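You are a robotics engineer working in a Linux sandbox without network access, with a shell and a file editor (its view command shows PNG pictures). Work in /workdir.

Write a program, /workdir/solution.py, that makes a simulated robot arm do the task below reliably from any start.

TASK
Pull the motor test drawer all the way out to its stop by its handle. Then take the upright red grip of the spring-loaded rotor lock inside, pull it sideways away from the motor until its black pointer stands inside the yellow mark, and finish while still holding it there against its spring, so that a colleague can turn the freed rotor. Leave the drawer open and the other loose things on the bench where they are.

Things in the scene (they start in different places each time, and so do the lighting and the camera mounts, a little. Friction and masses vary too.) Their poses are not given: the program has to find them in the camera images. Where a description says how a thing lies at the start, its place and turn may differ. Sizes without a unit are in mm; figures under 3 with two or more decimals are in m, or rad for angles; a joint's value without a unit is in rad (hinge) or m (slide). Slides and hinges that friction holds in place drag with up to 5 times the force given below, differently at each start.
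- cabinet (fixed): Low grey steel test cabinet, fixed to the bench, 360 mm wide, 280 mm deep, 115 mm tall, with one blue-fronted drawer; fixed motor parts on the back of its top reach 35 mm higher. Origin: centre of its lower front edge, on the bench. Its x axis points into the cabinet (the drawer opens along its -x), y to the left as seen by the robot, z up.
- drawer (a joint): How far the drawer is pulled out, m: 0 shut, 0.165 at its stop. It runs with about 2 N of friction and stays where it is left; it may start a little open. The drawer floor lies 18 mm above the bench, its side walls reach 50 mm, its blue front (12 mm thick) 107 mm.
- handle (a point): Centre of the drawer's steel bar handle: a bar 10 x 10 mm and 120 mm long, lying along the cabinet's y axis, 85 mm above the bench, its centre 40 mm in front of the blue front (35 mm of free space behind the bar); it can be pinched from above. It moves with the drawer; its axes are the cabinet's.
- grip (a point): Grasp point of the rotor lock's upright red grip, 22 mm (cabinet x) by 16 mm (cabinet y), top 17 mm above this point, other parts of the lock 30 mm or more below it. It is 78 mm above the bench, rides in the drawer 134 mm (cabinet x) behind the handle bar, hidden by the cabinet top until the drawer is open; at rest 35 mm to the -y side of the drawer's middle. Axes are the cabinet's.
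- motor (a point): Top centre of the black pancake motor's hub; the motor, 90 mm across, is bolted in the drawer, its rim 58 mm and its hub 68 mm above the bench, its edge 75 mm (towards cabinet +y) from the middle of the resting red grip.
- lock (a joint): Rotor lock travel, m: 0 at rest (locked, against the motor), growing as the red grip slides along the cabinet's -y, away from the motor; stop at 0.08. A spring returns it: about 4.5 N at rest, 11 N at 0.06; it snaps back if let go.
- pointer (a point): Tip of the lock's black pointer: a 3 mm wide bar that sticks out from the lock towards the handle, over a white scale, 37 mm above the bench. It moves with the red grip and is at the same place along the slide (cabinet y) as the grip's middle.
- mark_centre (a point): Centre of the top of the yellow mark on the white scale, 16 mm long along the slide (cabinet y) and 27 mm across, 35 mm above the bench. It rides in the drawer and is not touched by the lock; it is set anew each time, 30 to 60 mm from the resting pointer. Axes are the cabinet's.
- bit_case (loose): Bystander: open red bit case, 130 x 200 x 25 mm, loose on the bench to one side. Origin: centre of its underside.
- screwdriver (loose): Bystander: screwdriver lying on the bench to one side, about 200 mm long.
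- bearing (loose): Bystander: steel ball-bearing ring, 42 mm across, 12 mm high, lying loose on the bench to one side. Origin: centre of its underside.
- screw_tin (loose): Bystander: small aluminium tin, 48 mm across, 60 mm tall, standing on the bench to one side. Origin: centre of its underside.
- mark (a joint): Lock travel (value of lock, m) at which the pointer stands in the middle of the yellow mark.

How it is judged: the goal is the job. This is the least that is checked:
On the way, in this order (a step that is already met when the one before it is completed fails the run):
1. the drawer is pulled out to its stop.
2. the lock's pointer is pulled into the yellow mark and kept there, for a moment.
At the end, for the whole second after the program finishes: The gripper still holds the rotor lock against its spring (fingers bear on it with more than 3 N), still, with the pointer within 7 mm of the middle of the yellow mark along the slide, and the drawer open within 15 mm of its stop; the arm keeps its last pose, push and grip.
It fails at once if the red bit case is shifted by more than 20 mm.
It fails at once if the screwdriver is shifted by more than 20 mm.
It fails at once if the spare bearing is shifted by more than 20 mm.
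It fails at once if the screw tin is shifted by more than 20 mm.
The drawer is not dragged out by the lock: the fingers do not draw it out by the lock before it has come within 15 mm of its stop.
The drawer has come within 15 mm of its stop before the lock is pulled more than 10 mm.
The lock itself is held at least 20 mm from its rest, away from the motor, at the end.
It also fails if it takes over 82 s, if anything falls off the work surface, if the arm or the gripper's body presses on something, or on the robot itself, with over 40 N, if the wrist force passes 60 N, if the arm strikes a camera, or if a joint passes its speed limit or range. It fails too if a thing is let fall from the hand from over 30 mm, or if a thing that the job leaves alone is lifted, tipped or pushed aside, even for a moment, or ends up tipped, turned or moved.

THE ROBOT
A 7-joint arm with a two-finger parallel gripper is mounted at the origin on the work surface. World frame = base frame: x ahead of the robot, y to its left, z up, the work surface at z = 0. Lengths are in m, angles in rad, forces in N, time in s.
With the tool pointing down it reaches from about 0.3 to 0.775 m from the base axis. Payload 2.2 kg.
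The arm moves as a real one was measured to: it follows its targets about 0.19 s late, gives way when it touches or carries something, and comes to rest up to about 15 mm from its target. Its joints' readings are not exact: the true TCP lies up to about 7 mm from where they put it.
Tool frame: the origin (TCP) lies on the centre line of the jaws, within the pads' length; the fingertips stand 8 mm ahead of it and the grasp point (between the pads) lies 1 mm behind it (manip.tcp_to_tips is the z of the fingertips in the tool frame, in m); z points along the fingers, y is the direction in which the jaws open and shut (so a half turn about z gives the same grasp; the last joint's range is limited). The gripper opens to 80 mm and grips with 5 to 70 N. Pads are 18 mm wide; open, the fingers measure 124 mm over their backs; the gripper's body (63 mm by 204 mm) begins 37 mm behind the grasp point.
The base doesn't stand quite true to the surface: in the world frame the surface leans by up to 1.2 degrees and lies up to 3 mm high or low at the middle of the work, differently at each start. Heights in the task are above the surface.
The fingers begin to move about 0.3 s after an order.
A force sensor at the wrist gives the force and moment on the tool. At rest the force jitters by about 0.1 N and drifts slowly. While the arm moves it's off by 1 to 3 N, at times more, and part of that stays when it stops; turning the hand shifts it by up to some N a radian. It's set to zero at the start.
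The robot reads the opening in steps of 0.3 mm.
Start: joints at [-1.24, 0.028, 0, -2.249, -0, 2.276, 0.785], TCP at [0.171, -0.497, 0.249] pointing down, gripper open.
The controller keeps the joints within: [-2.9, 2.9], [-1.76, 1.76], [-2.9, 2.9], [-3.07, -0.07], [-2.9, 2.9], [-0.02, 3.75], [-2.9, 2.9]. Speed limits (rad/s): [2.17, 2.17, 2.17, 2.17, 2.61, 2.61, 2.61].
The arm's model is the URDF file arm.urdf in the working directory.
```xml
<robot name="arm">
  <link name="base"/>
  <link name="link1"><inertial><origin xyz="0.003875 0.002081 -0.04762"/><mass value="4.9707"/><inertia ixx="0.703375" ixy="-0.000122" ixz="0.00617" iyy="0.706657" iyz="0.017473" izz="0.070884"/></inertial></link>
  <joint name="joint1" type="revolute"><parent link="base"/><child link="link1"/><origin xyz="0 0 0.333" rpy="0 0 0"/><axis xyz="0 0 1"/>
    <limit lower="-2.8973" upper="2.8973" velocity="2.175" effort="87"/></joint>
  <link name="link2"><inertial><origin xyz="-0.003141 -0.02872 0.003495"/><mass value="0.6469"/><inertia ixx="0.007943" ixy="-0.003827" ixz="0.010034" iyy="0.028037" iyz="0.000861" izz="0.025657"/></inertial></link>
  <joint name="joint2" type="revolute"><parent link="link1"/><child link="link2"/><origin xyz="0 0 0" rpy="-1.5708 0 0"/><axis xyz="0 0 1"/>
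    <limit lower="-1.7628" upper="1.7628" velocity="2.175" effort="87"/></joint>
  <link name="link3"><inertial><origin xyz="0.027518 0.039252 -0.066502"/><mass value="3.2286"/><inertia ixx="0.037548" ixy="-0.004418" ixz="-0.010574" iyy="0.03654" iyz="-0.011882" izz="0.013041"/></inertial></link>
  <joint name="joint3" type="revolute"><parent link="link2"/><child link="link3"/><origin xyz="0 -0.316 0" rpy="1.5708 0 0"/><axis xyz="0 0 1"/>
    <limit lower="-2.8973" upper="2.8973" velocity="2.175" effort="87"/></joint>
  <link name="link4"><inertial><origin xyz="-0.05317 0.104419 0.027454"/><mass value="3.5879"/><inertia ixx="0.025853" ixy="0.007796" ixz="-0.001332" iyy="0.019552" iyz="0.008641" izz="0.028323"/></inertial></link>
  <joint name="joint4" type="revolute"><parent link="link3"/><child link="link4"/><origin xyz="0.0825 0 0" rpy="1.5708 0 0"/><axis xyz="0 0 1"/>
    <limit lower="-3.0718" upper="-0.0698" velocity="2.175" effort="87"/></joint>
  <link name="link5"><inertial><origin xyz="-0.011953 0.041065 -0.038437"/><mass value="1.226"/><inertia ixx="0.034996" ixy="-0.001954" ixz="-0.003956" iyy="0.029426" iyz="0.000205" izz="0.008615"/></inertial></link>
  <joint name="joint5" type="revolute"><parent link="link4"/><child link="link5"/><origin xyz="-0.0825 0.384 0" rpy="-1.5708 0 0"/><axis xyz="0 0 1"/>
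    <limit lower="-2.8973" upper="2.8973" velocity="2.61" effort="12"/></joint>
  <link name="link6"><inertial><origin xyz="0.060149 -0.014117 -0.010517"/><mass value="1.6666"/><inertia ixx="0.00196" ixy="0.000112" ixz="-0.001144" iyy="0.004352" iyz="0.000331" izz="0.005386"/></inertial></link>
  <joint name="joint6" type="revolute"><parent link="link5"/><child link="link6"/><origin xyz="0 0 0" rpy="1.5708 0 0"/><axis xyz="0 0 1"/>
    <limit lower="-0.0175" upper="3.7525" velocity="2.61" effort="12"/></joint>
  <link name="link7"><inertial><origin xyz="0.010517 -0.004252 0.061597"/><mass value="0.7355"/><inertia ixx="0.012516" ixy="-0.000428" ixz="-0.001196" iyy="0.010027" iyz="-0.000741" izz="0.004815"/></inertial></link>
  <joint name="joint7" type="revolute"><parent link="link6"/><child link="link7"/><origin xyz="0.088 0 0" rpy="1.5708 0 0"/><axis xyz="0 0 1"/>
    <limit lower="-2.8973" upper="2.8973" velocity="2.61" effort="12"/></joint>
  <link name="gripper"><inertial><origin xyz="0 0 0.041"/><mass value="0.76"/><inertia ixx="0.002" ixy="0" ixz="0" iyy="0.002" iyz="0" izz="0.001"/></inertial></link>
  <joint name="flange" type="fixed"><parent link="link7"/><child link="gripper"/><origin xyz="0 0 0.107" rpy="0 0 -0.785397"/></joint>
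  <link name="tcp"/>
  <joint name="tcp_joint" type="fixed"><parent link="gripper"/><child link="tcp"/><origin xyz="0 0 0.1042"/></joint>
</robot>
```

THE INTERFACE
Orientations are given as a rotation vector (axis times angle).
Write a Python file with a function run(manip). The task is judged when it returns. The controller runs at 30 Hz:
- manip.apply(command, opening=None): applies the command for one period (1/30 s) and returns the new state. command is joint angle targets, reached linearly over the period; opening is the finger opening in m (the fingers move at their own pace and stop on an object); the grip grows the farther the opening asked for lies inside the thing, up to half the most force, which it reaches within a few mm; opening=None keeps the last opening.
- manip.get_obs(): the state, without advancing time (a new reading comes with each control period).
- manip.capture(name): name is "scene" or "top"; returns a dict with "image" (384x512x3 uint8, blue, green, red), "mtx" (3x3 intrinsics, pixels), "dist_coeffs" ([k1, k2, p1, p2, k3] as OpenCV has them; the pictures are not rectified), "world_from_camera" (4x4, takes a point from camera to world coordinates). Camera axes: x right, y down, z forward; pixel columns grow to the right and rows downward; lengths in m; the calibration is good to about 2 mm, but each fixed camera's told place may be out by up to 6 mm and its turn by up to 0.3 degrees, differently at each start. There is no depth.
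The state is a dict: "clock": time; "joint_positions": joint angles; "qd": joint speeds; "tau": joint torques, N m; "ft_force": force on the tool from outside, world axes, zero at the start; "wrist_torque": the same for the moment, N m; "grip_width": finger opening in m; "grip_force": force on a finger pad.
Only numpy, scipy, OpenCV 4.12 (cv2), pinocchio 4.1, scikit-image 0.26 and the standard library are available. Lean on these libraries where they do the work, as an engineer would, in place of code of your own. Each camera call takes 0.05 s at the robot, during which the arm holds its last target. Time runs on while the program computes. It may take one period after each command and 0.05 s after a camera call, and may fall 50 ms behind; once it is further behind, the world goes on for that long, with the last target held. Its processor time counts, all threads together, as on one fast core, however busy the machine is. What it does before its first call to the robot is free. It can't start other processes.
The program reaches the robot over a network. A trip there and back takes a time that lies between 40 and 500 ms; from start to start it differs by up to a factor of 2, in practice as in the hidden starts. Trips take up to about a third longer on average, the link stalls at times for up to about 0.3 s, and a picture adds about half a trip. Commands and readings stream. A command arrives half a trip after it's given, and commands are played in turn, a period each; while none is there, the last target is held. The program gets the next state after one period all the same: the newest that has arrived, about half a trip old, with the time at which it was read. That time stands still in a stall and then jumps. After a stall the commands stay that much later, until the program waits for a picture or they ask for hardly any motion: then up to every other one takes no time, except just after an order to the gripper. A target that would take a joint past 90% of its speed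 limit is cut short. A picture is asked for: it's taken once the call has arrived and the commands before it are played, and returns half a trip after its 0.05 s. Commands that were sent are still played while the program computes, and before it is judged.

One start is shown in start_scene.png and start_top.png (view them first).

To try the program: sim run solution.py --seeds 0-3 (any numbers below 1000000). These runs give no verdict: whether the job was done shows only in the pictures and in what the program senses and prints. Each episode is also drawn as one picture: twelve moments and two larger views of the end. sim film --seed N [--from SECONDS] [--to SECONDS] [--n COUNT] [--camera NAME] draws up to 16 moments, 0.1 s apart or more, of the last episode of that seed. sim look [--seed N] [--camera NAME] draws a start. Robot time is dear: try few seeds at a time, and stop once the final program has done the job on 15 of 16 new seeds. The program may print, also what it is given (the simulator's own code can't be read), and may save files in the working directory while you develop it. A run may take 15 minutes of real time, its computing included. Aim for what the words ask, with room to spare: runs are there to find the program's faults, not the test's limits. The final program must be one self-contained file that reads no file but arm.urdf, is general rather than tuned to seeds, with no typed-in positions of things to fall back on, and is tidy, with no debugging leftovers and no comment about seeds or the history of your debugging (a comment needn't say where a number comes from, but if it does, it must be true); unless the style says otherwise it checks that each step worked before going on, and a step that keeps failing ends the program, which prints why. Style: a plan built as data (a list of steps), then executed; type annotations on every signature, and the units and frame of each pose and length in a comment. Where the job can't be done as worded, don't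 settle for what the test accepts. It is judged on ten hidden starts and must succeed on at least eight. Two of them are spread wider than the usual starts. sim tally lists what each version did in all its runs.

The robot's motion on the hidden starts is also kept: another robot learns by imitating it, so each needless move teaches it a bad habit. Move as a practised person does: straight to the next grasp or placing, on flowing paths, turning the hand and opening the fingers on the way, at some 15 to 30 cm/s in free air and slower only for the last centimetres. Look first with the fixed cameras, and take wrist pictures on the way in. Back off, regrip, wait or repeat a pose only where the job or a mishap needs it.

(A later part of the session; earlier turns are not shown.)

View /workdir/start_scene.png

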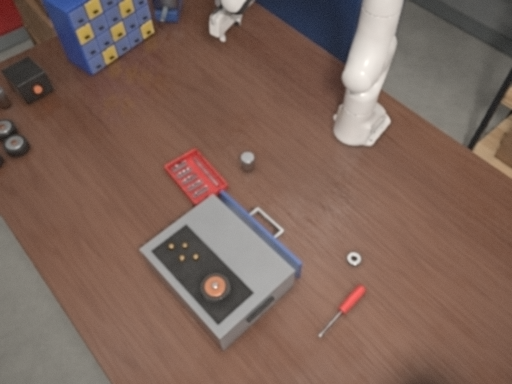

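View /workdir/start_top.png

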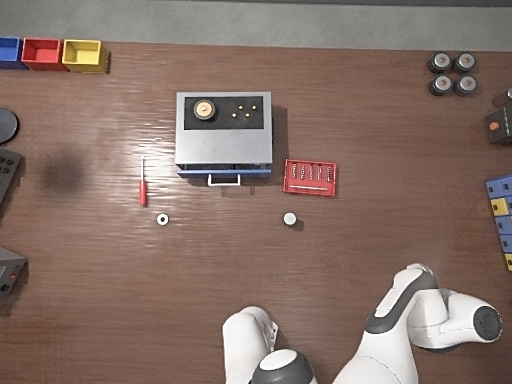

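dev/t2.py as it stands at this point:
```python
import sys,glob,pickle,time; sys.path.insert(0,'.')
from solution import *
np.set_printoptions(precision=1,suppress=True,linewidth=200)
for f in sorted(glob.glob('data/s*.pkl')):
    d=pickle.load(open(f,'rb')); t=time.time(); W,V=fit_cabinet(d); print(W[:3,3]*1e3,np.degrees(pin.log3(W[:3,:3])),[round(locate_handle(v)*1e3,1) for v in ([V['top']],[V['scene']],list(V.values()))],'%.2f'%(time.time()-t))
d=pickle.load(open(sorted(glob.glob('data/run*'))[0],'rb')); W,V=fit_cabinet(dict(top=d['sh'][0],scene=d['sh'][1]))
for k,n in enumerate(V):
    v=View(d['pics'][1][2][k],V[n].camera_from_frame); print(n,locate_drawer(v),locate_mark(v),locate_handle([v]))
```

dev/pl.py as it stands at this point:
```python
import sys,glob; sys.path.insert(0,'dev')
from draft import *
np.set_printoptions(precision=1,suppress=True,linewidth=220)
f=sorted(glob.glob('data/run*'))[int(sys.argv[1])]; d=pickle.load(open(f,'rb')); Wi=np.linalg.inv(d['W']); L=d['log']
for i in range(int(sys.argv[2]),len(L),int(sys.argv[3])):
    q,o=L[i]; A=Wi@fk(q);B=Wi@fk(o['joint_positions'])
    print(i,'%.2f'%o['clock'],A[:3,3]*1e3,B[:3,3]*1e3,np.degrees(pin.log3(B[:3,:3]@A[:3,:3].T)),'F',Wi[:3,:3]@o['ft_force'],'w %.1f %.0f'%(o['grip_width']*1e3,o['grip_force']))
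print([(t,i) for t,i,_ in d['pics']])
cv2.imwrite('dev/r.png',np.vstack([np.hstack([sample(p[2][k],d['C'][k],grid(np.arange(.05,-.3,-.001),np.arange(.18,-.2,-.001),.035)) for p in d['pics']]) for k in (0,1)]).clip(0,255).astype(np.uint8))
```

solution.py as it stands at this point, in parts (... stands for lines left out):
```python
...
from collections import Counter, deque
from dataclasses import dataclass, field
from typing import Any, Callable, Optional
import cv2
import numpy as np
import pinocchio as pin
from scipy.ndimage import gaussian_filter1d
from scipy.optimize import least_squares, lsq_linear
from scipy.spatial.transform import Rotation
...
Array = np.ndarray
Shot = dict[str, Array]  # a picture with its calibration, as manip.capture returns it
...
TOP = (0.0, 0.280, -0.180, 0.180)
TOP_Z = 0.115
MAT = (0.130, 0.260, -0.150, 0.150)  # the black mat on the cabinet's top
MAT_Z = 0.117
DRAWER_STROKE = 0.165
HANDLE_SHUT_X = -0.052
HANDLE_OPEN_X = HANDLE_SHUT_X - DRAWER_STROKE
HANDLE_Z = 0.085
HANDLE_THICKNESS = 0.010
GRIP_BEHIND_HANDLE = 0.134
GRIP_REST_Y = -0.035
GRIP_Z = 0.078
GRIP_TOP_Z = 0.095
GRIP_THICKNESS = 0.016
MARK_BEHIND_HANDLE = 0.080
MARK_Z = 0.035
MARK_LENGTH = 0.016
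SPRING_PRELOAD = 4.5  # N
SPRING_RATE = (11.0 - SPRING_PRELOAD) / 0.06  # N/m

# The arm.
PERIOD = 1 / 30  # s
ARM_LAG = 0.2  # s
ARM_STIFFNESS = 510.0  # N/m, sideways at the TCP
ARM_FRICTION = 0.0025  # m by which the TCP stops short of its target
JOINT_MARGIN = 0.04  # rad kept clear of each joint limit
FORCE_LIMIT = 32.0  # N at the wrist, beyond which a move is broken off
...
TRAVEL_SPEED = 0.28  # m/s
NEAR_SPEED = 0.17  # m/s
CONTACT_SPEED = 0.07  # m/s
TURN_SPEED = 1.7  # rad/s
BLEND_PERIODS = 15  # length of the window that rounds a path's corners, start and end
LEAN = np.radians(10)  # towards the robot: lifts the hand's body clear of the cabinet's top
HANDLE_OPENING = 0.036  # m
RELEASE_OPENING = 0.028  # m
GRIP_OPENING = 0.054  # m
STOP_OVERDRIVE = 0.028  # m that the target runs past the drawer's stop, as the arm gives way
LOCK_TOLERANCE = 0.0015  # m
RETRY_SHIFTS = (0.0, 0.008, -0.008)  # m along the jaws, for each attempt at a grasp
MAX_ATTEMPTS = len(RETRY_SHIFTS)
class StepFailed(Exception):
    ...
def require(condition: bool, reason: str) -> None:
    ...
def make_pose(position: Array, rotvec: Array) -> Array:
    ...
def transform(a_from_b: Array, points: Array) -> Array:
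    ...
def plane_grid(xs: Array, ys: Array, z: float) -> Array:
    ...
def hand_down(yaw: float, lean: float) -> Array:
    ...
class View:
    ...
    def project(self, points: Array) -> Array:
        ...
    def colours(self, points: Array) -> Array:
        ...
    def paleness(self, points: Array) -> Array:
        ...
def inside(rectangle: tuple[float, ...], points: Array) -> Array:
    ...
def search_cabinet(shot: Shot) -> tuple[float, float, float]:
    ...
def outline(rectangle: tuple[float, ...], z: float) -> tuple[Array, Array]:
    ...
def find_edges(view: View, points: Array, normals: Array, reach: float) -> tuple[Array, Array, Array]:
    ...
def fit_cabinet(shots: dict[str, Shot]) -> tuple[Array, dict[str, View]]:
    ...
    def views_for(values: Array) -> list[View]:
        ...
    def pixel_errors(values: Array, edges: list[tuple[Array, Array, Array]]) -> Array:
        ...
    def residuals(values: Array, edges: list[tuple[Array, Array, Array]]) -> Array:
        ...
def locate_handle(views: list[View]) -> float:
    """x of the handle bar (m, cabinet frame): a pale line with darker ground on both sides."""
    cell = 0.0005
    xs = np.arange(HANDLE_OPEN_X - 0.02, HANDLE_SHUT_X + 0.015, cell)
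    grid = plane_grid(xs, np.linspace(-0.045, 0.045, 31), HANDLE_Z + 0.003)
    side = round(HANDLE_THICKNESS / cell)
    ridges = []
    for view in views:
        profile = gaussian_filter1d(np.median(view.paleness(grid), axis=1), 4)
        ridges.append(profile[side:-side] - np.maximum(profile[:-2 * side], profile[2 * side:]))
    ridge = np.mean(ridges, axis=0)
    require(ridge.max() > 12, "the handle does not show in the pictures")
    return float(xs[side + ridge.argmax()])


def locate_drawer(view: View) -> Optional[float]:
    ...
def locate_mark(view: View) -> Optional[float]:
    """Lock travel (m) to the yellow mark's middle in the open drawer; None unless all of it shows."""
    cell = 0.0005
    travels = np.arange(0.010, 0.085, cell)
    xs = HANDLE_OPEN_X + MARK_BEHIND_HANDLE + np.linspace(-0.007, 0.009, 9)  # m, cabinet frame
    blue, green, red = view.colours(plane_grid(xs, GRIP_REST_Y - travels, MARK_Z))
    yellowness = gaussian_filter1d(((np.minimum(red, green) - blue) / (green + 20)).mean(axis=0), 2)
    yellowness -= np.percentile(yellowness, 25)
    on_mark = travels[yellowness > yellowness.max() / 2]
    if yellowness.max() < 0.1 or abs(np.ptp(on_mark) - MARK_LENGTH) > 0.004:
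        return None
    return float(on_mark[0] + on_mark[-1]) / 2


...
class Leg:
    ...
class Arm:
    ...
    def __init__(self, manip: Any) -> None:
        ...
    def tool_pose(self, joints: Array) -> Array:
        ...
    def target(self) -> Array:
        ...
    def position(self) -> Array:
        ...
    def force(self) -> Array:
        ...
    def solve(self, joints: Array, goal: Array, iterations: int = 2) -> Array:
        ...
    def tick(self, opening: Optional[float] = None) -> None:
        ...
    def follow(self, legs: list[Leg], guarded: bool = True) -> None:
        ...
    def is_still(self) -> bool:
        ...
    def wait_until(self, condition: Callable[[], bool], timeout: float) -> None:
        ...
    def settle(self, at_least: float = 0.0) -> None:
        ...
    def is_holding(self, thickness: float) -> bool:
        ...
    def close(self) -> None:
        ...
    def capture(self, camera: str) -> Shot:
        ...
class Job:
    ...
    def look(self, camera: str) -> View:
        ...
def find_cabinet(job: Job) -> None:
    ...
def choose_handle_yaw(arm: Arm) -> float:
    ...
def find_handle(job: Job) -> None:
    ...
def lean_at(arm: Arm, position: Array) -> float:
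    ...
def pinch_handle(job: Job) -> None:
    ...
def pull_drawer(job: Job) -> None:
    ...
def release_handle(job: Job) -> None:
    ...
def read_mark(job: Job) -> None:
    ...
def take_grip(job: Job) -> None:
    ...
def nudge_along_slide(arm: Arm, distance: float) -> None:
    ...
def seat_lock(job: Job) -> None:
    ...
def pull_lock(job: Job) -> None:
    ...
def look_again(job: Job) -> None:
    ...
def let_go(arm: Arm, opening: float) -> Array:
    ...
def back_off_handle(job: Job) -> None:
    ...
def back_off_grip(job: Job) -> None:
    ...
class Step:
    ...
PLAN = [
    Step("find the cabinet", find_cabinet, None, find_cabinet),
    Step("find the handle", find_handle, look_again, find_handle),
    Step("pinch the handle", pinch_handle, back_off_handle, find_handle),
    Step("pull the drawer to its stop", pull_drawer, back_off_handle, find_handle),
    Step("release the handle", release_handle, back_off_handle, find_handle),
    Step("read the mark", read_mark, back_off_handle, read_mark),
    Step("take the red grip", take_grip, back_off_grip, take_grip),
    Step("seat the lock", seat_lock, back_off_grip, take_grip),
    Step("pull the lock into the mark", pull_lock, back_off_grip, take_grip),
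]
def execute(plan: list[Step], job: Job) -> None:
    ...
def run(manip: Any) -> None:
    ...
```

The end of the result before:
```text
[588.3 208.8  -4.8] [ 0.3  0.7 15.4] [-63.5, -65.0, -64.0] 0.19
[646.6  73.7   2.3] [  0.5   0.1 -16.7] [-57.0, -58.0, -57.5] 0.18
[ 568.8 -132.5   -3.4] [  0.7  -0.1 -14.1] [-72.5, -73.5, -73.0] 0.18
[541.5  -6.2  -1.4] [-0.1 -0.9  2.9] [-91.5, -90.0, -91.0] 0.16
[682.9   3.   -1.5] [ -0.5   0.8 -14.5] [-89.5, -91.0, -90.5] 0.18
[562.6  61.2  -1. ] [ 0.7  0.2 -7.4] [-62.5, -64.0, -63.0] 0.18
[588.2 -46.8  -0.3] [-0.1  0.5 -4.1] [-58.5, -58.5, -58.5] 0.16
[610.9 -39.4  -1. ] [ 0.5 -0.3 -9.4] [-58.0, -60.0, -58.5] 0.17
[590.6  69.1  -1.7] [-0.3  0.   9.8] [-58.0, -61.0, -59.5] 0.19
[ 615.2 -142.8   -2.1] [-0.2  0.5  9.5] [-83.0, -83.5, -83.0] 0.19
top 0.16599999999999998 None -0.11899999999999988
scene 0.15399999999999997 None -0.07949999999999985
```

```bash
cd /workdir; cat > dev/t3.py <<'E'
import sys,glob,pickle,time; sys.path.insert(0,'.')
from solution import *
np.set_printoptions(precision=2,suppress=True,linewidth=200)
d=pickle.load(open(sorted(glob.glob('data/run*'))[0],'rb')); W,V=fit_cabinet(dict(top=d['sh'][0],scene=d['sh'][1])); ims=[]
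for k,n in enumerate(V):
    v=View(d['pics'][1][2][k],V[n].camera_from_frame)
    travels = np.arange(0.010, 0.085, .002)
    xs = HANDLE_OPEN_X + MARK_BEHIND_HANDLE + np.linspace(-0.007, 0.009, 9)
    blue, green, red = v.colours(plane_grid(xs, GRIP_REST_Y - travels, MARK_Z))
    print(((np.minimum(red, green) - blue) / (green + 20)).mean(axis=0))
    im=np.moveaxis(v.colours(plane_grid(np.arange(-.05,-.19,-.00025),np.arange(0.02,-.16,-.00025),.035)),0,-1).clip(0,255).astype(np.uint8).copy()
    cv2.line(im,(0,348),(720,348),(0,255,0)); cv2.line(im,(220,0),(220,560),(0,255,0)); ims.append(im)
cv2.imwrite('dev/r.png',np.hstack(ims))
E
python3 dev/t3.py
```

View /workdir/dev/r.png

```text
[0.03 0.03 0.03 0.03 0.03 0.04 0.04 0.05 0.06 0.08 0.1  0.13 0.18 0.21 0.21 0.22 0.23 0.24 0.24 0.23 0.22 0.21 0.2  0.15 0.11 0.08 0.07 0.06 0.05 0.04 0.04 0.04 0.04 0.04 0.04 0.04 0.04 0.04]
[0.04 0.04 0.04 0.04 0.05 0.05 0.05 0.06 0.07 0.09 0.11 0.15 0.18 0.21 0.23 0.25 0.26 0.27 0.26 0.25 0.23 0.21 0.18 0.15 0.12 0.09 0.07 0.06 0.06 0.05 0.05 0.04 0.04 0.04 0.04 0.04 0.04 0.04]
```

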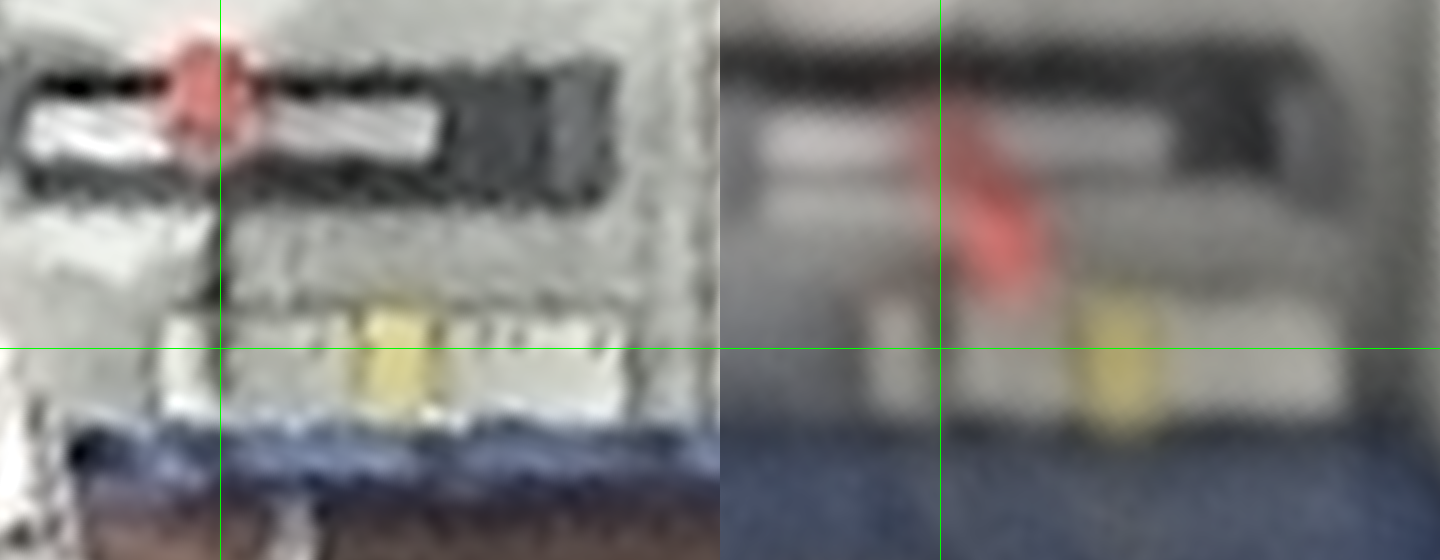

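```bash
cd /workdir; python3 - <<'E'
s=open('solution.py').read()
s=s.replace("MARK_BEHIND_HANDLE = 0.080","MARK_BEHIND_HANDLE = 0.077")
s=s.replace("np.linspace(-0.007, 0.009, 9)","np.linspace(-0.005, 0.009, 8)")
s=s.replace('''    if yellowness.max() < 0.1 or abs(np.ptp(on_mark) - MARK_LENGTH) > 0.004:
        return None
    return float(on_mark[0] + on_mark[-1]) / 2''','''    # The pictures' colour is blurred, so the whole mark looks longer than it is.
    if yellowness.max() < 0.07 or not MARK_LENGTH < np.ptp(on_mark) < 2 * MARK_LENGTH:
        return None
    return float(on_mark.mean())''')
s=s.replace('''a pale line with darker ground on both sides."""''','''a pale line with darker ground on both sides and
    the drawer's blue front behind it."""''')
s=s.replace('''    ridges = []
''','''    ridges, fronts = [], []
''')
s=s.replace('''    ridge = np.mean(ridges, axis=0)
''','''        blue, _, red = view.colours(grid[side:-side] + [FRONT_BEHIND_HANDLE, 0, FRONT_TOP_Z - bar_z])
        fronts.append(np.median(blue - red, axis=1))
    ridge = np.mean(ridges, axis=0) * (np.max(fronts, axis=0) > 12)
''')
s=s.replace('''    grid = plane_grid(xs, np.linspace(-0.045, 0.045, 31), HANDLE_Z + 0.003)''','''    bar_z = HANDLE_Z + 0.003  # between the bar's middle and its top, as the cameras see it
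    grid = plane_grid(xs, np.linspace(-0.045, 0.045, 31), bar_z)''')
s=s.replace("GRIP_BEHIND_HANDLE = 0.134\n","FRONT_BEHIND_HANDLE = 0.046\nFRONT_TOP_Z = 0.107\nGRIP_BEHIND_HANDLE = 0.134\n")
open('solution.py','w').write(s)
E
python3 dev/t2.py
cat > dev/go.sh <<'E'
cd /workdir; cat solution.py dev/wrap.py > dev/logged.py; sim run dev/logged.py --seeds $1
E
bash dev/go.sh 2-4
```

```text
[588.3 208.8  -4.8] [ 0.3  0.7 15.4] [-63.5, -65.0, -64.0] 0.19
[646.6  73.7   2.3] [  0.5   0.1 -16.7] [-57.0, -58.0, -57.5] 0.17
[ 568.8 -132.5   -3.4] [  0.7  -0.1 -14.1] [-72.5, -73.5, -73.0] 0.18
[541.5  -6.2  -1.4] [-0.1 -0.9  2.9] [-91.5, -90.0, -91.0] 0.15
[682.9   3.   -1.5] [ -0.5   0.8 -14.5] [-89.5, -91.0, -90.5] 0.16
[562.6  61.2  -1. ] [ 0.7  0.2 -7.4] [-62.5, -64.0, -63.0] 0.18
[588.2 -46.8  -0.3] [-0.1  0.5 -4.1] [-58.5, -58.5, -58.5] 0.18
[610.9 -39.4  -1. ] [ 0.5 -0.3 -9.4] [-58.0, -60.0, -58.5] 0.16
[590.6  69.1  -1.7] [-0.3  0.   9.8] [-58.0, -59.5, -59.5] 0.18
[ 615.2 -142.8   -2.1] [-0.2  0.5  9.5] [-83.0, -83.5, -83.0] 0.18
seed 2: ran (16.12 s, 0.1 s of it while the program computed)
  peaks (forces smoothed over 0.04 s; joint_speed as a share of its limit): {'wrist_N': 24.56, 'joint_speed': 0.69}
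  printed:
    find the cabinet             t=0.5 [-297.2 -447.3  258.8] [-297.2 -447.3  258.8] F [-0.  -0.1 -0.1] w 80.6 trip 0.17
    find the handle              t=0.5 [-297.2 -447.3  258.8] [-297.2 -447.3  258.8] F [-0.  -0.1 -0.1] w 80.6 trip 0.17
    pinch the handle             t=4.7 [-70.5   0.   80.5] [-70.9   1.4  84.4] F [ 0.6 -0.2  0.9] w 10.4 trip 0.17
    pull the drawer to its stop  t=6.6 [-242.9    0.    80.5] [-214.9    2.3   83.7] F [14.7  1.7 -7.2] w 10.4 trip 0.17
    release the handle           t=7.5 [-217.9    0.    80.5] [-2.184e+02  1.000e-01  8.210e+01] F [ 0.1  0.  -0.1] w 28.0 trip 0.18
    read the mark                t=7.5 [-217.9    0.    80.5] [-2.184e+02  1.000e-01  8.210e+01] F [ 0.1  0.  -0.1] w 28.0 trip 0.18
    take the red grip            t=10.9 [-78.4 -32.   75.5] [-80.9 -39.9  79.4] F [-2.1 -3.9  1.8] w 15.9 trip 0.18
    seat the lock                t=10.9 [-78.4 -32.   75.5] [-80.9 -39.9  79.4] F [-2.1 -3.9  1.8] w 15.9 trip 0.18
    pull the lock into the mark  t=13.1 [ -83.9 -121.2   75.5] [-81.1 -97.1  79.3] F [ 1.9 10.5  0.6] w 15.9 trip 0.18
    Holding the lock 57.2 mm out; the mark is at 57.8 mm.
    cab [ 0.569 -0.133 -0.003] [  0.7  -0.1 -14.1] hx -0.073 drawer 0.16599999999999998 after1s [-81.1 -97.1  79.3]
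seed 3: ran (15.77 s, 0.08 s of it while the program computed)
  peaks (forces smoothed over 0.04 s; joint_speed as a share of its limit): {'wrist_N': 15.5, 'joint_speed': 0.7}
  printed:
    find the cabinet             t=0.5 [-390.9 -471.8  256.5] [-390.9 -471.8  256.5] F [-0.1  0.  -0. ] w 80.6 trip 0.14
    find the handle              t=0.5 [-390.9 -471.8  256.5] [-390.9 -471.8  256.5] F [-0.1  0.  -0. ] w 80.6 trip 0.14
    pinch the handle             t=4.8 [-88.5   0.   80.5] [-87.6  -0.3  84. ] F [-1.   0.2  4.1] w 10.4 trip 0.14
    pull the drawer to its stop  t=6.8 [-241.6   -0.    80.5] [-214.4    0.4   83.2] F [13.4 -1.7 -7.7] w 10.0 trip 0.14
    release the handle           t=7.7 [-217.4   -0.    80.5] [-217.8    1.    81.6] F [-0.  -0.4 -0.1] w 28.0 trip 0.23
    read the mark                t=7.7 [-217.4   -0.    80.5] [-217.8    1.    81.6] F [-0.  -0.4 -0.1] w 28.0 trip 0.23
    take the red grip            t=11.1 [-77.9 -32.   75.5] [-79.5 -33.6  78.9] F [-3.4 -1.2  2.1] w 15.9 trip 0.23
    seat the lock                t=11.1 [-77.9 -32.   75.5] [-79.5 -33.6  78.9] F [-3.4 -1.2  2.1] w 15.9 trip 0.23
    pull the lock into the mark  t=12.8 [-82.5 -91.   75.5] [-79.9 -71.7  78.7] F [ 1.3  8.2 -0.1] w 15.9 trip 0.23
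    Holding the lock 38.2 mm out; the mark is at 38.0 mm.
    cab [ 0.541 -0.006 -0.001] [-0.1 -0.9  2.9] hx -0.091 drawer 0.16799999999999998 after1s [-79.8 -71.7  78.7]
seed 4: ran (16.43 s, 0.09 s of it while the program computed)
  peaks (forces smoothed over 0.04 s; joint_speed as a share of its limit): {'wrist_N': 17.36, 'joint_speed': 0.59}
  printed:
    find the cabinet             t=0.5 [-374.1 -614.4  240.9] [-374.1 -614.4  240.9] F [0. 0. 0.] w 80.6 trip 0.16
    find the handle              t=0.5 [-374.1 -614.4  240.9] [-374.1 -614.4  240.9] F [0. 0. 0.] w 80.6 trip 0.16
    pinch the handle             t=5.4 [-88.   -0.   80.5] [-82.3  -1.6  86.2] F [ 0.1 -1.1  3.3] w 10.4 trip 0.16
    pull the drawer to its stop  t=7.3 [-236.8   -0.    80.5] [-209.6   -0.4   85.2] F [13.6  0.8 -3. ] w 10.7 trip 0.16
    release the handle           t=8.2 [-212.6   -0.    80.5] [-212.7    0.5   83.3] F [ 0.8 -0.   0. ] w 28.0 trip 0.17
    read the mark                t=8.2 [-212.6   -0.    80.5] [-212.7    0.5   83.3] F [ 0.8 -0.   0. ] w 28.0 trip 0.17
    take the red grip            t=11.5 [-73.1 -32.   75.5] [-75.5 -36.2  79.3] F [-3.8 -1.5  3.8] w 15.9 trip 0.17
    seat the lock                t=11.5 [-73.1 -32.   75.5] [-75.5 -36.2  79.3] F [-3.8 -1.5  3.8] w 15.9 trip 0.17
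    pull the lock into the mark  t=13.4 [ -78.5 -106.9   75.5] [-75.6 -84.8  79. ] F [-2.3  9.6  4. ] w 15.9 trip 0.17
    Holding the lock 48.6 mm out; the mark is at 49.0 mm.
    cab [ 0.683  0.003 -0.002] [ -0.5   0.8 -14.5] hx -0.0905 drawer 0.16599999999999998 after1s [-75.6 -84.8  79. ]
seed 2 drawn, picture: /workdir/pics/film_16_2.png
seed 3 drawn, picture: /workdir/pics/film_16_3.png
seed 4 drawn, picture: /workdir/pics/film_16_4.png
3 run
Traceback (most recent call last):
  File "/workdir/dev/t2.py", line 8, in <module>
    v=View(d['pics'][1][2][k],V[n].camera_from_frame); print(n,locate_drawer(v),locate_mark(v),locate_handle([v]))
                                                                                               ~~~~~~~~~~~~~^^^^^
  File "/workdir/solution.py", line 244, in locate_handle
    require(ridge.max() > 12, "the handle does not show in the pictures")
    ~~~~~~~^^^^^^^^^^^^^^^^^^^^^^^^^^^^^^^^^^^^^^^^^^^^^^^^^^^^^^^^^^^^^^
  File "/workdir/solution.py", line 78, in require
    raise StepFailed(reason)
solution.StepFailed: the handle does not show in the pictures
```

```bash
cd /workdir; cat > dev/ev.py <<'E'
import sys,glob,pickle; sys.path.insert(0,'.')
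from solution import *
fs=sorted(glob.glob('data/v*'))[-int(sys.argv[1]):]; cols=[]
for f in fs:
    d=pickle.load(open(f,'rb')); ims=[]
    for shot,c,z in ((d['rest'],'top',.035),(d['end']['top'],'top',.035),(d['end']['scene'],'scene',.048)):
        v=View(shot,d['C'][c]); im=np.moveaxis(v.colours(plane_grid(np.arange(-.05,-.18,-.0005),np.arange(0.0,-.14,-.0005),z)),0,-1).clip(0,255).astype(np.uint8).copy()
        u=int((0.035+d['mark'])/.0005)
        for x in (70,u): cv2.line(im,(x,0),(x,25),(0,255,0)); cv2.line(im,(x,230),(x,260),(0,255,0))
        if c=='scene': cv2.rectangle(im,(u-16,44),(u+16,88),(0,255,0))
        ims.append(im)
    cv2.putText(ims[0],'%.3f'%d['W'][0,3],(5,50),0,.6,(0,255,255),2)
    cols.append(np.vstack(ims))
n=7
while len(cols)>n and len(cols)%n: cols.append(cols[0]*0)
cv2.imwrite('dev/r.png',np.vstack([np.hstack(cols[i:i+n]) for i in range(0,len(cols),n)]))
E
cat > dev/lg.py <<'E'
import sys,glob,pickle; sys.path.insert(0,'.')
from solution import *
np.set_printoptions(precision=1,suppress=True,linewidth=220)
d=pickle.load(open(sorted(glob.glob('data/v*'))[int(sys.argv[1])],'rb'))
class M:
    def get_obs(s): return d['log'][0][1]
a=Arm(M()); a.world_from_cabinet=d['W']; print(d['W'][:3,3]*1e3,d['marks'])
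for i in range(int(sys.argv[2]),len(d['log']),int(sys.argv[3])):
    q,o,_=d['log'][i]; A=a.tool_pose(q);B=a.tool_pose(o['joint_positions']); a.state=o
    print(i,'%.2f'%o['clock'],A[:3,3]*1e3,B[:3,3]*1e3,np.degrees(pin.log3(B[:3,:3]@A[:3,:3].T)),'F',a.force(),'w %.1f %.0f'%(o['grip_width']*1e3,o['grip_force']),np.array2string(q,precision=2))
E
python3 dev/ev.py 3; python3 dev/lg.py -3 70 4
```

View /workdir/dev/r.png

```text
[541.5  -6.2  -1.4] [('find the cabinet', 0), ('find the handle', 0), ('pinch the handle', 127), ('pull the drawer to its stop', 189), ('release the handle', 206), ('read the mark', 206), ('take the red grip', 307), ('seat the lock', 307), ('pull the lock into the mark', 360)]
70 2.90 [-101.8   -0.5  154.4] [-137.8  -46.4  192.6] [-0.   1.2  2.5] F [-1.3  0.4 -1.6] w 36.0 0 [-0.02 -0.04 -0.   -2.73  0.03  2.88  2.25]
74 3.02 [-97.7   0.  132.7] [-124.1  -20.4  186.6] [0.3 0.4 1.6] F [-0.1  0.1  0.5] w 36.0 0 [-0.02  0.04  0.   -2.72  0.03  2.94  2.25]
78 3.16 [-94.4   0.  113.9] [-112.9   -3.3  175.3] [ 0.4 -0.1  1. ] F [-0.3  1.6  0.1] w 36.0 0 [-0.03  0.11  0.01 -2.7   0.03  3.    2.26]
82 3.29 [-92.1   0.  101.1] [-106.8    0.8  156.9] [ 0.4 -0.2  0.7] F [ 0.1  0.1 -0.4] w 36.0 0 [-0.04  0.16  0.02 -2.69  0.02  3.03  2.26]
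86 3.42 [-90.5   0.   91.7] [-103.4   -0.   136.8] [ 0.2 -0.   0.5] F [-0.4  0.2  0. ] w 36.0 0 [-0.05  0.19  0.02 -2.68  0.02  3.06  2.26]
90 3.57 [-89.2   0.   84.3] [-100.    -0.1  115.6] [0.1 0.4 0.5] F [-1.1  0.4  0.2] w 36.0 0 [-0.05  0.22  0.03 -2.67  0.01  3.08  2.27]
94 3.70 [-88.6   0.   80.9] [-97.1   0.1 102.1] [0.  0.6 0.5] F [ 0.5  0.1 -0.4] w 36.0 0 [-0.05  0.23  0.03 -2.67  0.01  3.09  2.27]
98 3.83 [-88.5   0.   80.5] [-94.8  -0.   93.3] [-0.   0.7  0.5] F [ 0.5  0.1 -0.4] w 36.0 0 [-0.05  0.23  0.03 -2.67  0.01  3.09  2.27]
102 3.97 [-88.5   0.   80.5] [-93.   -0.3  86.5] [-0.   0.8  0.5] F [-0.  -0.1  0. ] w 36.0 0 [-0.05  0.23  0.03 -2.67  0.01  3.09  2.27]
106 4.09 [-88.5   0.   80.5] [-92.1  -0.4  83.6] [-0.   0.9  0.4] F [-0.1  0.   0. ] w 36.0 0 [-0.05  0.23  0.03 -2.67  0.01  3.09  2.27]
110 4.22 [-88.5   0.   80.5] [-91.4  -0.4  83. ] [-0.   0.9  0.4] F [ 0.2  0.  -0.1] w 36.0 0 [-0.05  0.23  0.03 -2.67  0.01  3.09  2.27]
114 4.35 [-88.5   0.   80.5] [-91.1  -0.3  83.1] [-0.   0.8  0.4] F [-0.3 -0.2 -0.1] w 33.2 0 [-0.05  0.23  0.03 -2.67  0.01  3.09  2.27]
118 4.50 [-88.5   0.   80.5] [-91.   -0.3  83.2] [-0.   0.8  0.4] F [-0.3 -0.1 -0. ] w 19.4 0 [-0.05  0.23  0.03 -2.67  0.01  3.09  2.27]
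122 4.61 [-88.5   0.   80.5] [-87.6  -0.3  84. ] [-0.1  0.4  0.4] F [-4.8  2.3 11.4] w 10.4 35 [-0.05  0.23  0.03 -2.67  0.01  3.09  2.27]
126 4.77 [-88.5   0.   80.5] [-87.6  -0.3  84. ] [-0.   0.4  0.4] F [-1.   0.2  4.1] w 10.4 35 [-0.05  0.23  0.03 -2.67  0.01  3.09  2.27]
130 4.90 [-89.7   0.   80.5] [-87.6  -0.3  84. ] [0.1 0.3 0.4] F [-1.1  0.2  3.9] w 10.4 35 [-0.04  0.23  0.02 -2.67  0.01  3.09  2.28]
134 5.03 [-98.4   0.   80.5] [-87.6  -0.3  84. ] [ 0.1 -0.3  0.4] F [-1.  -0.1  3.7] w 10.4 35 [-0.04  0.22  0.01 -2.69  0.01  3.08  2.27]
138 5.17 [-117.     0.    80.5] [-87.6  -0.3  84. ] [ 0.1 -1.7  0.4] F [-1.4 -0.9  3.8] w 10.4 35 [-0.04  0.18  0.01 -2.73  0.01  3.07  2.27]
142 5.29 [-139.5    0.    80.5] [-87.8  -0.2  83.9] [ 0.  -3.3  0.4] F [ 4.  -0.9  2.1] w 10.4 35 [-0.04  0.14  0.01 -2.79  0.01  3.06  2.27]
146 5.43 [-162.2    0.    80.5] [-88.6  -0.2  83.8] [-0.1 -4.8  0.3] F [10.8 -0.7  2.2] w 10.4 35 [-0.04  0.1   0.01 -2.84  0.01  3.04  2.26]
150 5.57 [-184.6    0.    80.5] [-97.   -0.2  83.7] [-0.1 -6.   0.3] F [12.3 -0.7  3.1] w 10.4 35 [-0.05  0.06  0.   -2.89  0.01  3.03  2.26]
154 5.69 [-203.9    0.    80.5] [-113.2   -0.1   83.5] [-0.2 -6.3  0.2] F [10.6 -0.1  3.6] w 10.4 35 [-0.05  0.03  0.   -2.94  0.01  3.02  2.25]
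158 5.83 [-217.1    0.    80.5] [-134.7   -0.    83.3] [-0.2 -5.7  0.1] F [10.9 -0.9  2.3] w 10.4 35 [-0.05  0.   -0.   -2.97  0.    3.02  2.25]
162 5.96 [-226.8    0.    80.5] [-156.7    0.1   83.2] [-0.2 -4.5 -0. ] F [ 9.8 -0.6  2.3] w 10.0 35 [-0.05 -0.01 -0.   -3.    0.    3.03  2.25]
166 6.10 [-235.3    0.    80.5] [-176.6    0.2   83.2] [-0.1 -3.5 -0.2] F [10.  -1.6 -0.9] w 10.0 35 [-0.06 -0.03 -0.   -3.03  0.    3.04  2.24]
170 6.22 [-240.4   -0.    80.5] [-190.     0.3   83.1] [-0.2 -4.  -0.3] F [ 8.1 -1.1  0.4] w 10.0 35 [-0.06 -0.04 -0.   -3.03  0.01  3.01  2.24]
174 6.37 [-241.6   -0.    80.5] [-201.5    0.4   83.1] [-0.3 -3.9 -0.4] F [ 8.2 -0.4  1.6] w 10.0 35 [-0.06 -0.04 -0.   -3.03  0.01  3.    2.24]
178 6.50 [-241.6   -0.    80.5] [-209.4    0.4   83.1] [-0.2 -3.5 -0.4] F [ 8.1 -1.3  1.4] w 10.0 35 [-0.06 -0.04 -0.   -3.03  0.01  3.    2.24]
182 6.63 [-241.6   -0.    80.5] [-213.7    0.4   83.1] [-0.2 -3.  -0.4] F [ 8.8 -1.1 -0. ] w 10.0 35 [-0.06 -0.04 -0.   -3.03  0.01  3.    2.24]
186 6.77 [-241.6   -0.    80.5] [-214.4    0.4   83.2] [-0.2 -2.9 -0.4] F [13.5 -1.5 -7.3] w 10.0 35 [-0.06 -0.04 -0.   -3.03  0.01  3.    2.24]
190 6.89 [-241.3   -0.    80.5] [-214.4    0.4   83.2] [-0.1 -2.9 -0.4] F [13.5 -1.7 -7.4] w 10.0 35 [-0.06 -0.04 -0.   -3.03  0.    3.    2.24]
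194 7.03 [-236.    -0.    80.5] [-214.4    0.4   83.2] [-0.1 -2.9 -0.4] F [13.3 -1.6 -7.8] w 10.0 35 [-0.06 -0.03 -0.   -3.02  0.    2.99  2.24]
198 7.16 [-224.8   -0.    80.5] [-214.4    0.4   83.2] [-0.1 -2.9 -0.3] F [13.3 -2.  -7.5] w 9.7 35 [-0.05 -0.01  0.   -2.98  0.    2.98  2.25]
202 7.29 [-218.    -0.    80.5] [-214.3    0.4   83.2] [-0.1 -2.8 -0.3] F [ 8.9 -2.3 -3.6] w 9.7 35 [-0.05  0.    0.   -2.96  0.    2.97  2.25]
206 7.76 [-217.4   -0.    80.5] [-217.4    0.9   81.8] [ 0.1 -0.9 -0.3] F [-0.1 -0.2 -0. ] w 28.0 0 [-0.05  0.   -0.   -2.96  0.    2.97  2.25]
210 7.90 [-217.4   -0.    82.9] [-216.8    0.9   82. ] [ 0.1 -1.  -0.3] F [-0.1 -0.  -0.1] w 28.0 0 [-0.05 -0.01 -0.   -2.96  0.    2.96  2.25]
214 8.02 [-217.4   -0.    94.2] [-216.8    0.9   82. ] [ 0.1 -0.9 -0.3] F [-0.1 -0.1 -0.1] w 28.0 0 [-0.05 -0.06 -0.   -2.97  0.    2.92  2.25]
218 8.16 [-216.8   -0.2  114. ] [-217.     1.    81.9] [ 0.1 -0.7 -0.7] F [-0.2 -0.1 -0.3] w 28.0 0 [-0.05 -0.15 -0.   -2.97 -0.    2.84  2.25]
222 8.30 [-211.2   -1.6  131.2] [-216.9    1.1   83.3] [ 0.5  0.7 -4.5] F [-0.7  0.2 -0.2] w 28.0 0 [-0.06 -0.21  0.   -2.97 -0.01  2.78  2.18]
226 8.43 [-197.5   -5.   140.5] [-214.9    1.2   92. ] [  1.4   3.5 -13.9] F [-0.3 -1.2 -0.8] w 28.0 0 [-0.07 -0.22  0.   -2.95 -0.02  2.8   2.02]
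230 8.56 [-179.6   -9.4  145.7] [-208.9    1.1  109.8] [  2.4   5.8 -24.5] F [ 1.1 -0.3 -0.4] w 28.0 0 [-0.07 -0.2   0.   -2.92 -0.02  2.84  1.79]
234 8.68 [-161.4  -13.9  149.5] [-199.     0.3  127.4] [  3.5   6.  -31.3] F [ 0.7 -0.3  1.5] w 28.0 0 [-0.06 -0.17 -0.01 -2.89  0.01  2.89  1.54]
238 8.82 [-143.   -18.5  149.2] [-187.    -2.2  140.6] [  4.2   4.9 -33.2] F [-1.7  0.4 -0.2] w 28.0 0 [-0.05 -0.12 -0.02 -2.85  0.03  2.91  1.29]
242 8.97 [-124.5  -23.   144.9] [-171.4   -6.9  149.9] [  4.8   2.5 -33.1] F [ 1.6 -0.4 -1. ] w 28.0 0 [-0.06 -0.06 -0.02 -2.79  0.05  2.92  1.05]
246 9.10 [-106.3  -27.5  139.1] [-156.2  -12.4  155.8] [  5.2   0.5 -32.8] F [ 1.4  0.3 -0.1] w 35.6 0 [-0.08  0.01 -0.   -2.73  0.05  2.93  0.82]
250 9.22 [-92.1 -30.8 128.8] [-141.1  -16.7  156.7] [  5.   -0.2 -29.8] F [-0.3  0.6 -0.1] w 47.7 0 [-0.1   0.07  0.01 -2.69  0.05  2.94  0.66]
254 9.37 [-84.7 -31.9 112.2] [-123.2  -21.8  153.4] [  3.3  -0.2 -20.2] F [-1.   0.6  0.5] w 53.6 0 [-0.12  0.14  0.03 -2.66  0.05  2.98  0.6 ]
258 9.48 [-81.7 -32.   96.8] [-108.6  -26.6  147.8] [  1.6  -0.2 -11.1] F [ 0.3 -1.3  1.3] w 54.0 0 [-0.13  0.2   0.04 -2.64  0.04  3.02  0.6 ]
262 9.63 [-79.8 -32.   86.4] [-94.3 -30.5 134. ] [ 0.2 -0.1 -3.7] F [-0.4  0.   1. ] w 54.0 0 [-0.14  0.23  0.05 -2.63  0.03  3.05  0.61]
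266 9.76 [-78.6 -32.   79.1] [-88.4 -31.2 117.4] [-0.2  0.  -1.5] F [0.3 0.2 0.6] w 54.0 0 [-0.15  0.26  0.05 -2.62  0.03  3.07  0.61]
270 9.88 [-78.  -32.   75.9] [-85.8 -30.7 101.5] [-0.2  0.3 -0.8] F [ 0.5 -0.5 -0.2] w 54.0 0 [-0.15  0.27  0.06 -2.62  0.02  3.08  0.62]
274 10.03 [-77.9 -32.   75.5] [-83.5 -30.5  88.1] [-0.1  0.5 -0.6] F [-0.4  0.7 -0.9] w 54.0 0 [-0.15  0.27  0.06 -2.62  0.02  3.08  0.62]
278 10.16 [-77.9 -32.   75.5] [-81.9 -30.5  81.7] [ 0.   0.6 -0.7] F [-0.2 -0.1 -0.8] w 54.0 0 [-0.15  0.27  0.06 -2.62  0.02  3.08  0.62]
282 10.29 [-77.9 -32.   75.5] [-80.6 -30.7  78.8] [ 0.1  0.7 -0.7] F [-0.2 -0.6 -0.1] w 54.0 0 [-0.15  0.27  0.06 -2.62  0.02  3.08  0.62]
286 10.43 [-77.9 -32.   75.5] [-79.8 -30.7  78.6] [ 0.1  0.7 -0.7] F [-0.6 -0.1 -0.2] w 54.0 0 [-0.15  0.27  0.06 -2.62  0.02  3.08  0.62]
290 10.57 [-77.9 -32.   75.5] [-79.5 -30.7  78.8] [ 0.1  0.6 -0.7] F [-0.3  0.1 -0.1] w 49.8 0 [-0.15  0.27  0.06 -2.62  0.02  3.08  0.62]
294 10.69 [-77.9 -32.   75.5] [-79.5 -30.7  78.8] [ 0.1  0.6 -0.7] F [-0.3 -0.1 -0.1] w 38.4 0 [-0.15  0.27  0.06 -2.62  0.02  3.08  0.62]
298 10.82 [-77.9 -32.   75.5] [-79.5 -30.7  78.8] [ 0.1  0.6 -0.7] F [-0.3 -0.1 -0.1] w 24.9 0 [-0.15  0.27  0.06 -2.62  0.02  3.08  0.62]
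302 10.97 [-77.9 -32.   75.5] [-79.5 -33.5  78.9] [-0.   0.6 -0.6] F [-4.1 -4.2  2. ] w 15.9 35 [-0.15  0.27  0.06 -2.62  0.02  3.08  0.62]
306 11.08 [-77.9 -32.   75.5] [-79.5 -33.6  78.9] [-0.   0.6 -0.5] F [-3.4 -1.2  2.1] w 15.9 35 [-0.15  0.27  0.06 -2.62  0.02  3.08  0.62]
310 11.22 [-78.  -32.5  75.5] [-79.5 -33.6  78.9] [ 0.3  0.5 -0.5] F [-3.5 -1.2  2.3] w 15.9 35 [-0.13  0.27  0.03 -2.62  0.01  3.08  0.63]
314 11.37 [-78.2 -36.1  75.5] [-79.5 -33.6  78.9] [ 0.4  0.5 -0.5] F [-3.5 -1.1  2.4] w 15.9 35 [-0.14  0.27  0.04 -2.62  0.01  3.08  0.62]
318 11.49 [-78.8 -43.7  75.5] [-79.5 -33.6  78.9] [ 0.4  0.5 -0.5] F [-3.5 -1.3  2.4] w 15.9 35 [-0.16  0.27  0.04 -2.61  0.02  3.07  0.6 ]
322 11.63 [-79.6 -52.9  75.5] [-79.5 -33.6  78.9] [ 0.5  0.5 -0.5] F [-3.3 -0.   2.4] w 15.9 35 [-0.19  0.27  0.05 -2.61  0.02  3.07  0.57]
326 11.77 [-80.3 -62.2  75.5] [-79.6 -33.8  78.9] [ 0.5  0.4 -0.4] F [-2.5  4.2  2.1] w 15.9 35 [-0.22  0.28  0.06 -2.61  0.02  3.07  0.55]
330 11.89 [-81.  -71.5  75.5] [-79.6 -35.   78.9] [ 0.6  0.4 -0.2] F [ 1.1  5.6 -0.8] w 15.9 35 [-0.25  0.28  0.07 -2.6   0.03  3.07  0.53]
334 12.03 [-81.7 -80.7  75.5] [-79.7 -41.3  78.8] [ 0.6  0.3 -0.2] F [ 1.2  5.9 -1.3] w 15.9 35 [-0.27  0.28  0.07 -2.6   0.03  3.06  0.5 ]
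338 12.14 [-82.3 -87.8  75.5] [-79.7 -48.4  78.8] [ 0.5  0.2 -0.2] F [ 1.6  6.6 -0.3] w 15.9 35 [-0.29  0.28  0.08 -2.59  0.04  3.06  0.48]
342 12.29 [-82.5 -90.7  75.5] [-79.8 -57.8  78.7] [ 0.4  0.1 -0.1] F [1.  7.8 0.1] w 15.9 35 [-0.3   0.28  0.08 -2.59  0.04  3.06  0.48]
346 12.43 [-82.5 -91.   75.5] [-79.8 -65.   78.7] [ 0.4  0.  -0.1] F [ 1.6  8.2 -0.7] w 15.9 35 [-0.3   0.28  0.08 -2.59  0.04  3.06  0.48]
350 12.56 [-82.5 -91.   75.5] [-79.8 -70.   78.7] [ 0.4 -0.  -0. ] F [1.9 8.6 0.1] w 15.9 35 [-0.3   0.28  0.08 -2.59  0.04  3.06  0.48]
354 12.70 [-82.5 -91.   75.5] [-79.9 -71.7  78.7] [ 0.4 -0.1 -0. ] F [1.2 8.8 0.1] w 15.9 35 [-0.3   0.28  0.08 -2.59  0.04  3.06  0.48]
358 12.82 [-82.5 -91.   75.5] [-79.8 -71.7  78.7] [ 0.4 -0.1  0. ] F [1.3 8.3 0. ] w 15.9 35 [-0.3   0.28  0.08 -2.59  0.04  3.06  0.48]
362 12.97 [-82.5 -91.   75.5] [-79.9 -71.7  78.7] [ 0.4 -0.1  0. ] F [ 1.1  8.3 -0.1] w 15.9 35 [-0.3   0.28  0.08 -2.59  0.04  3.06  0.48]
366 13.09 [-82.5 -91.   75.5] [-79.9 -71.7  78.7] [ 0.4 -0.1  0. ] F [1.2 8.3 0. ] w 15.9 35 [-0.3   0.28  0.08 -2.59  0.04  3.06  0.48]
370 13.23 [-82.5 -91.   75.5] [-79.9 -71.7  78.7] [ 0.4 -0.1  0. ] F [ 1.2  8.3 -0. ] w 15.9 35 [-0.3   0.28  0.08 -2.59  0.04  3.06  0.48]
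374 13.36 [-82.5 -91.   75.5] [-79.9 -71.7  78.7] [ 0.4 -0.1  0. ] F [1.2 8.3 0.1] w 15.9 35 [-0.3   0.28  0.08 -2.59  0.04  3.06  0.48]
378 13.50 [-82.5 -91.   75.5] [-79.9 -71.7  78.7] [ 0.4 -0.1  0. ] F [ 1.2  8.3 -0.1] w 15.9 35 [-0.3   0.28  0.08 -2.59  0.04  3.06  0.48]
382 13.62 [-82.5 -91.   75.5] [-79.8 -71.7  78.7] [ 0.4 -0.1  0. ] F [1.2 8.3 0. ] w 15.9 35 [-0.3   0.28  0.08 -2.59  0.04  3.06  0.48]
386 13.77 [-82.5 -91.   75.5] [-79.8 -71.7  78.7] [ 0.4 -0.1  0. ] F [ 1.1  8.2 -0. ] w 15.9 35 [-0.3   0.28  0.08 -2.59  0.04  3.06  0.48]
```

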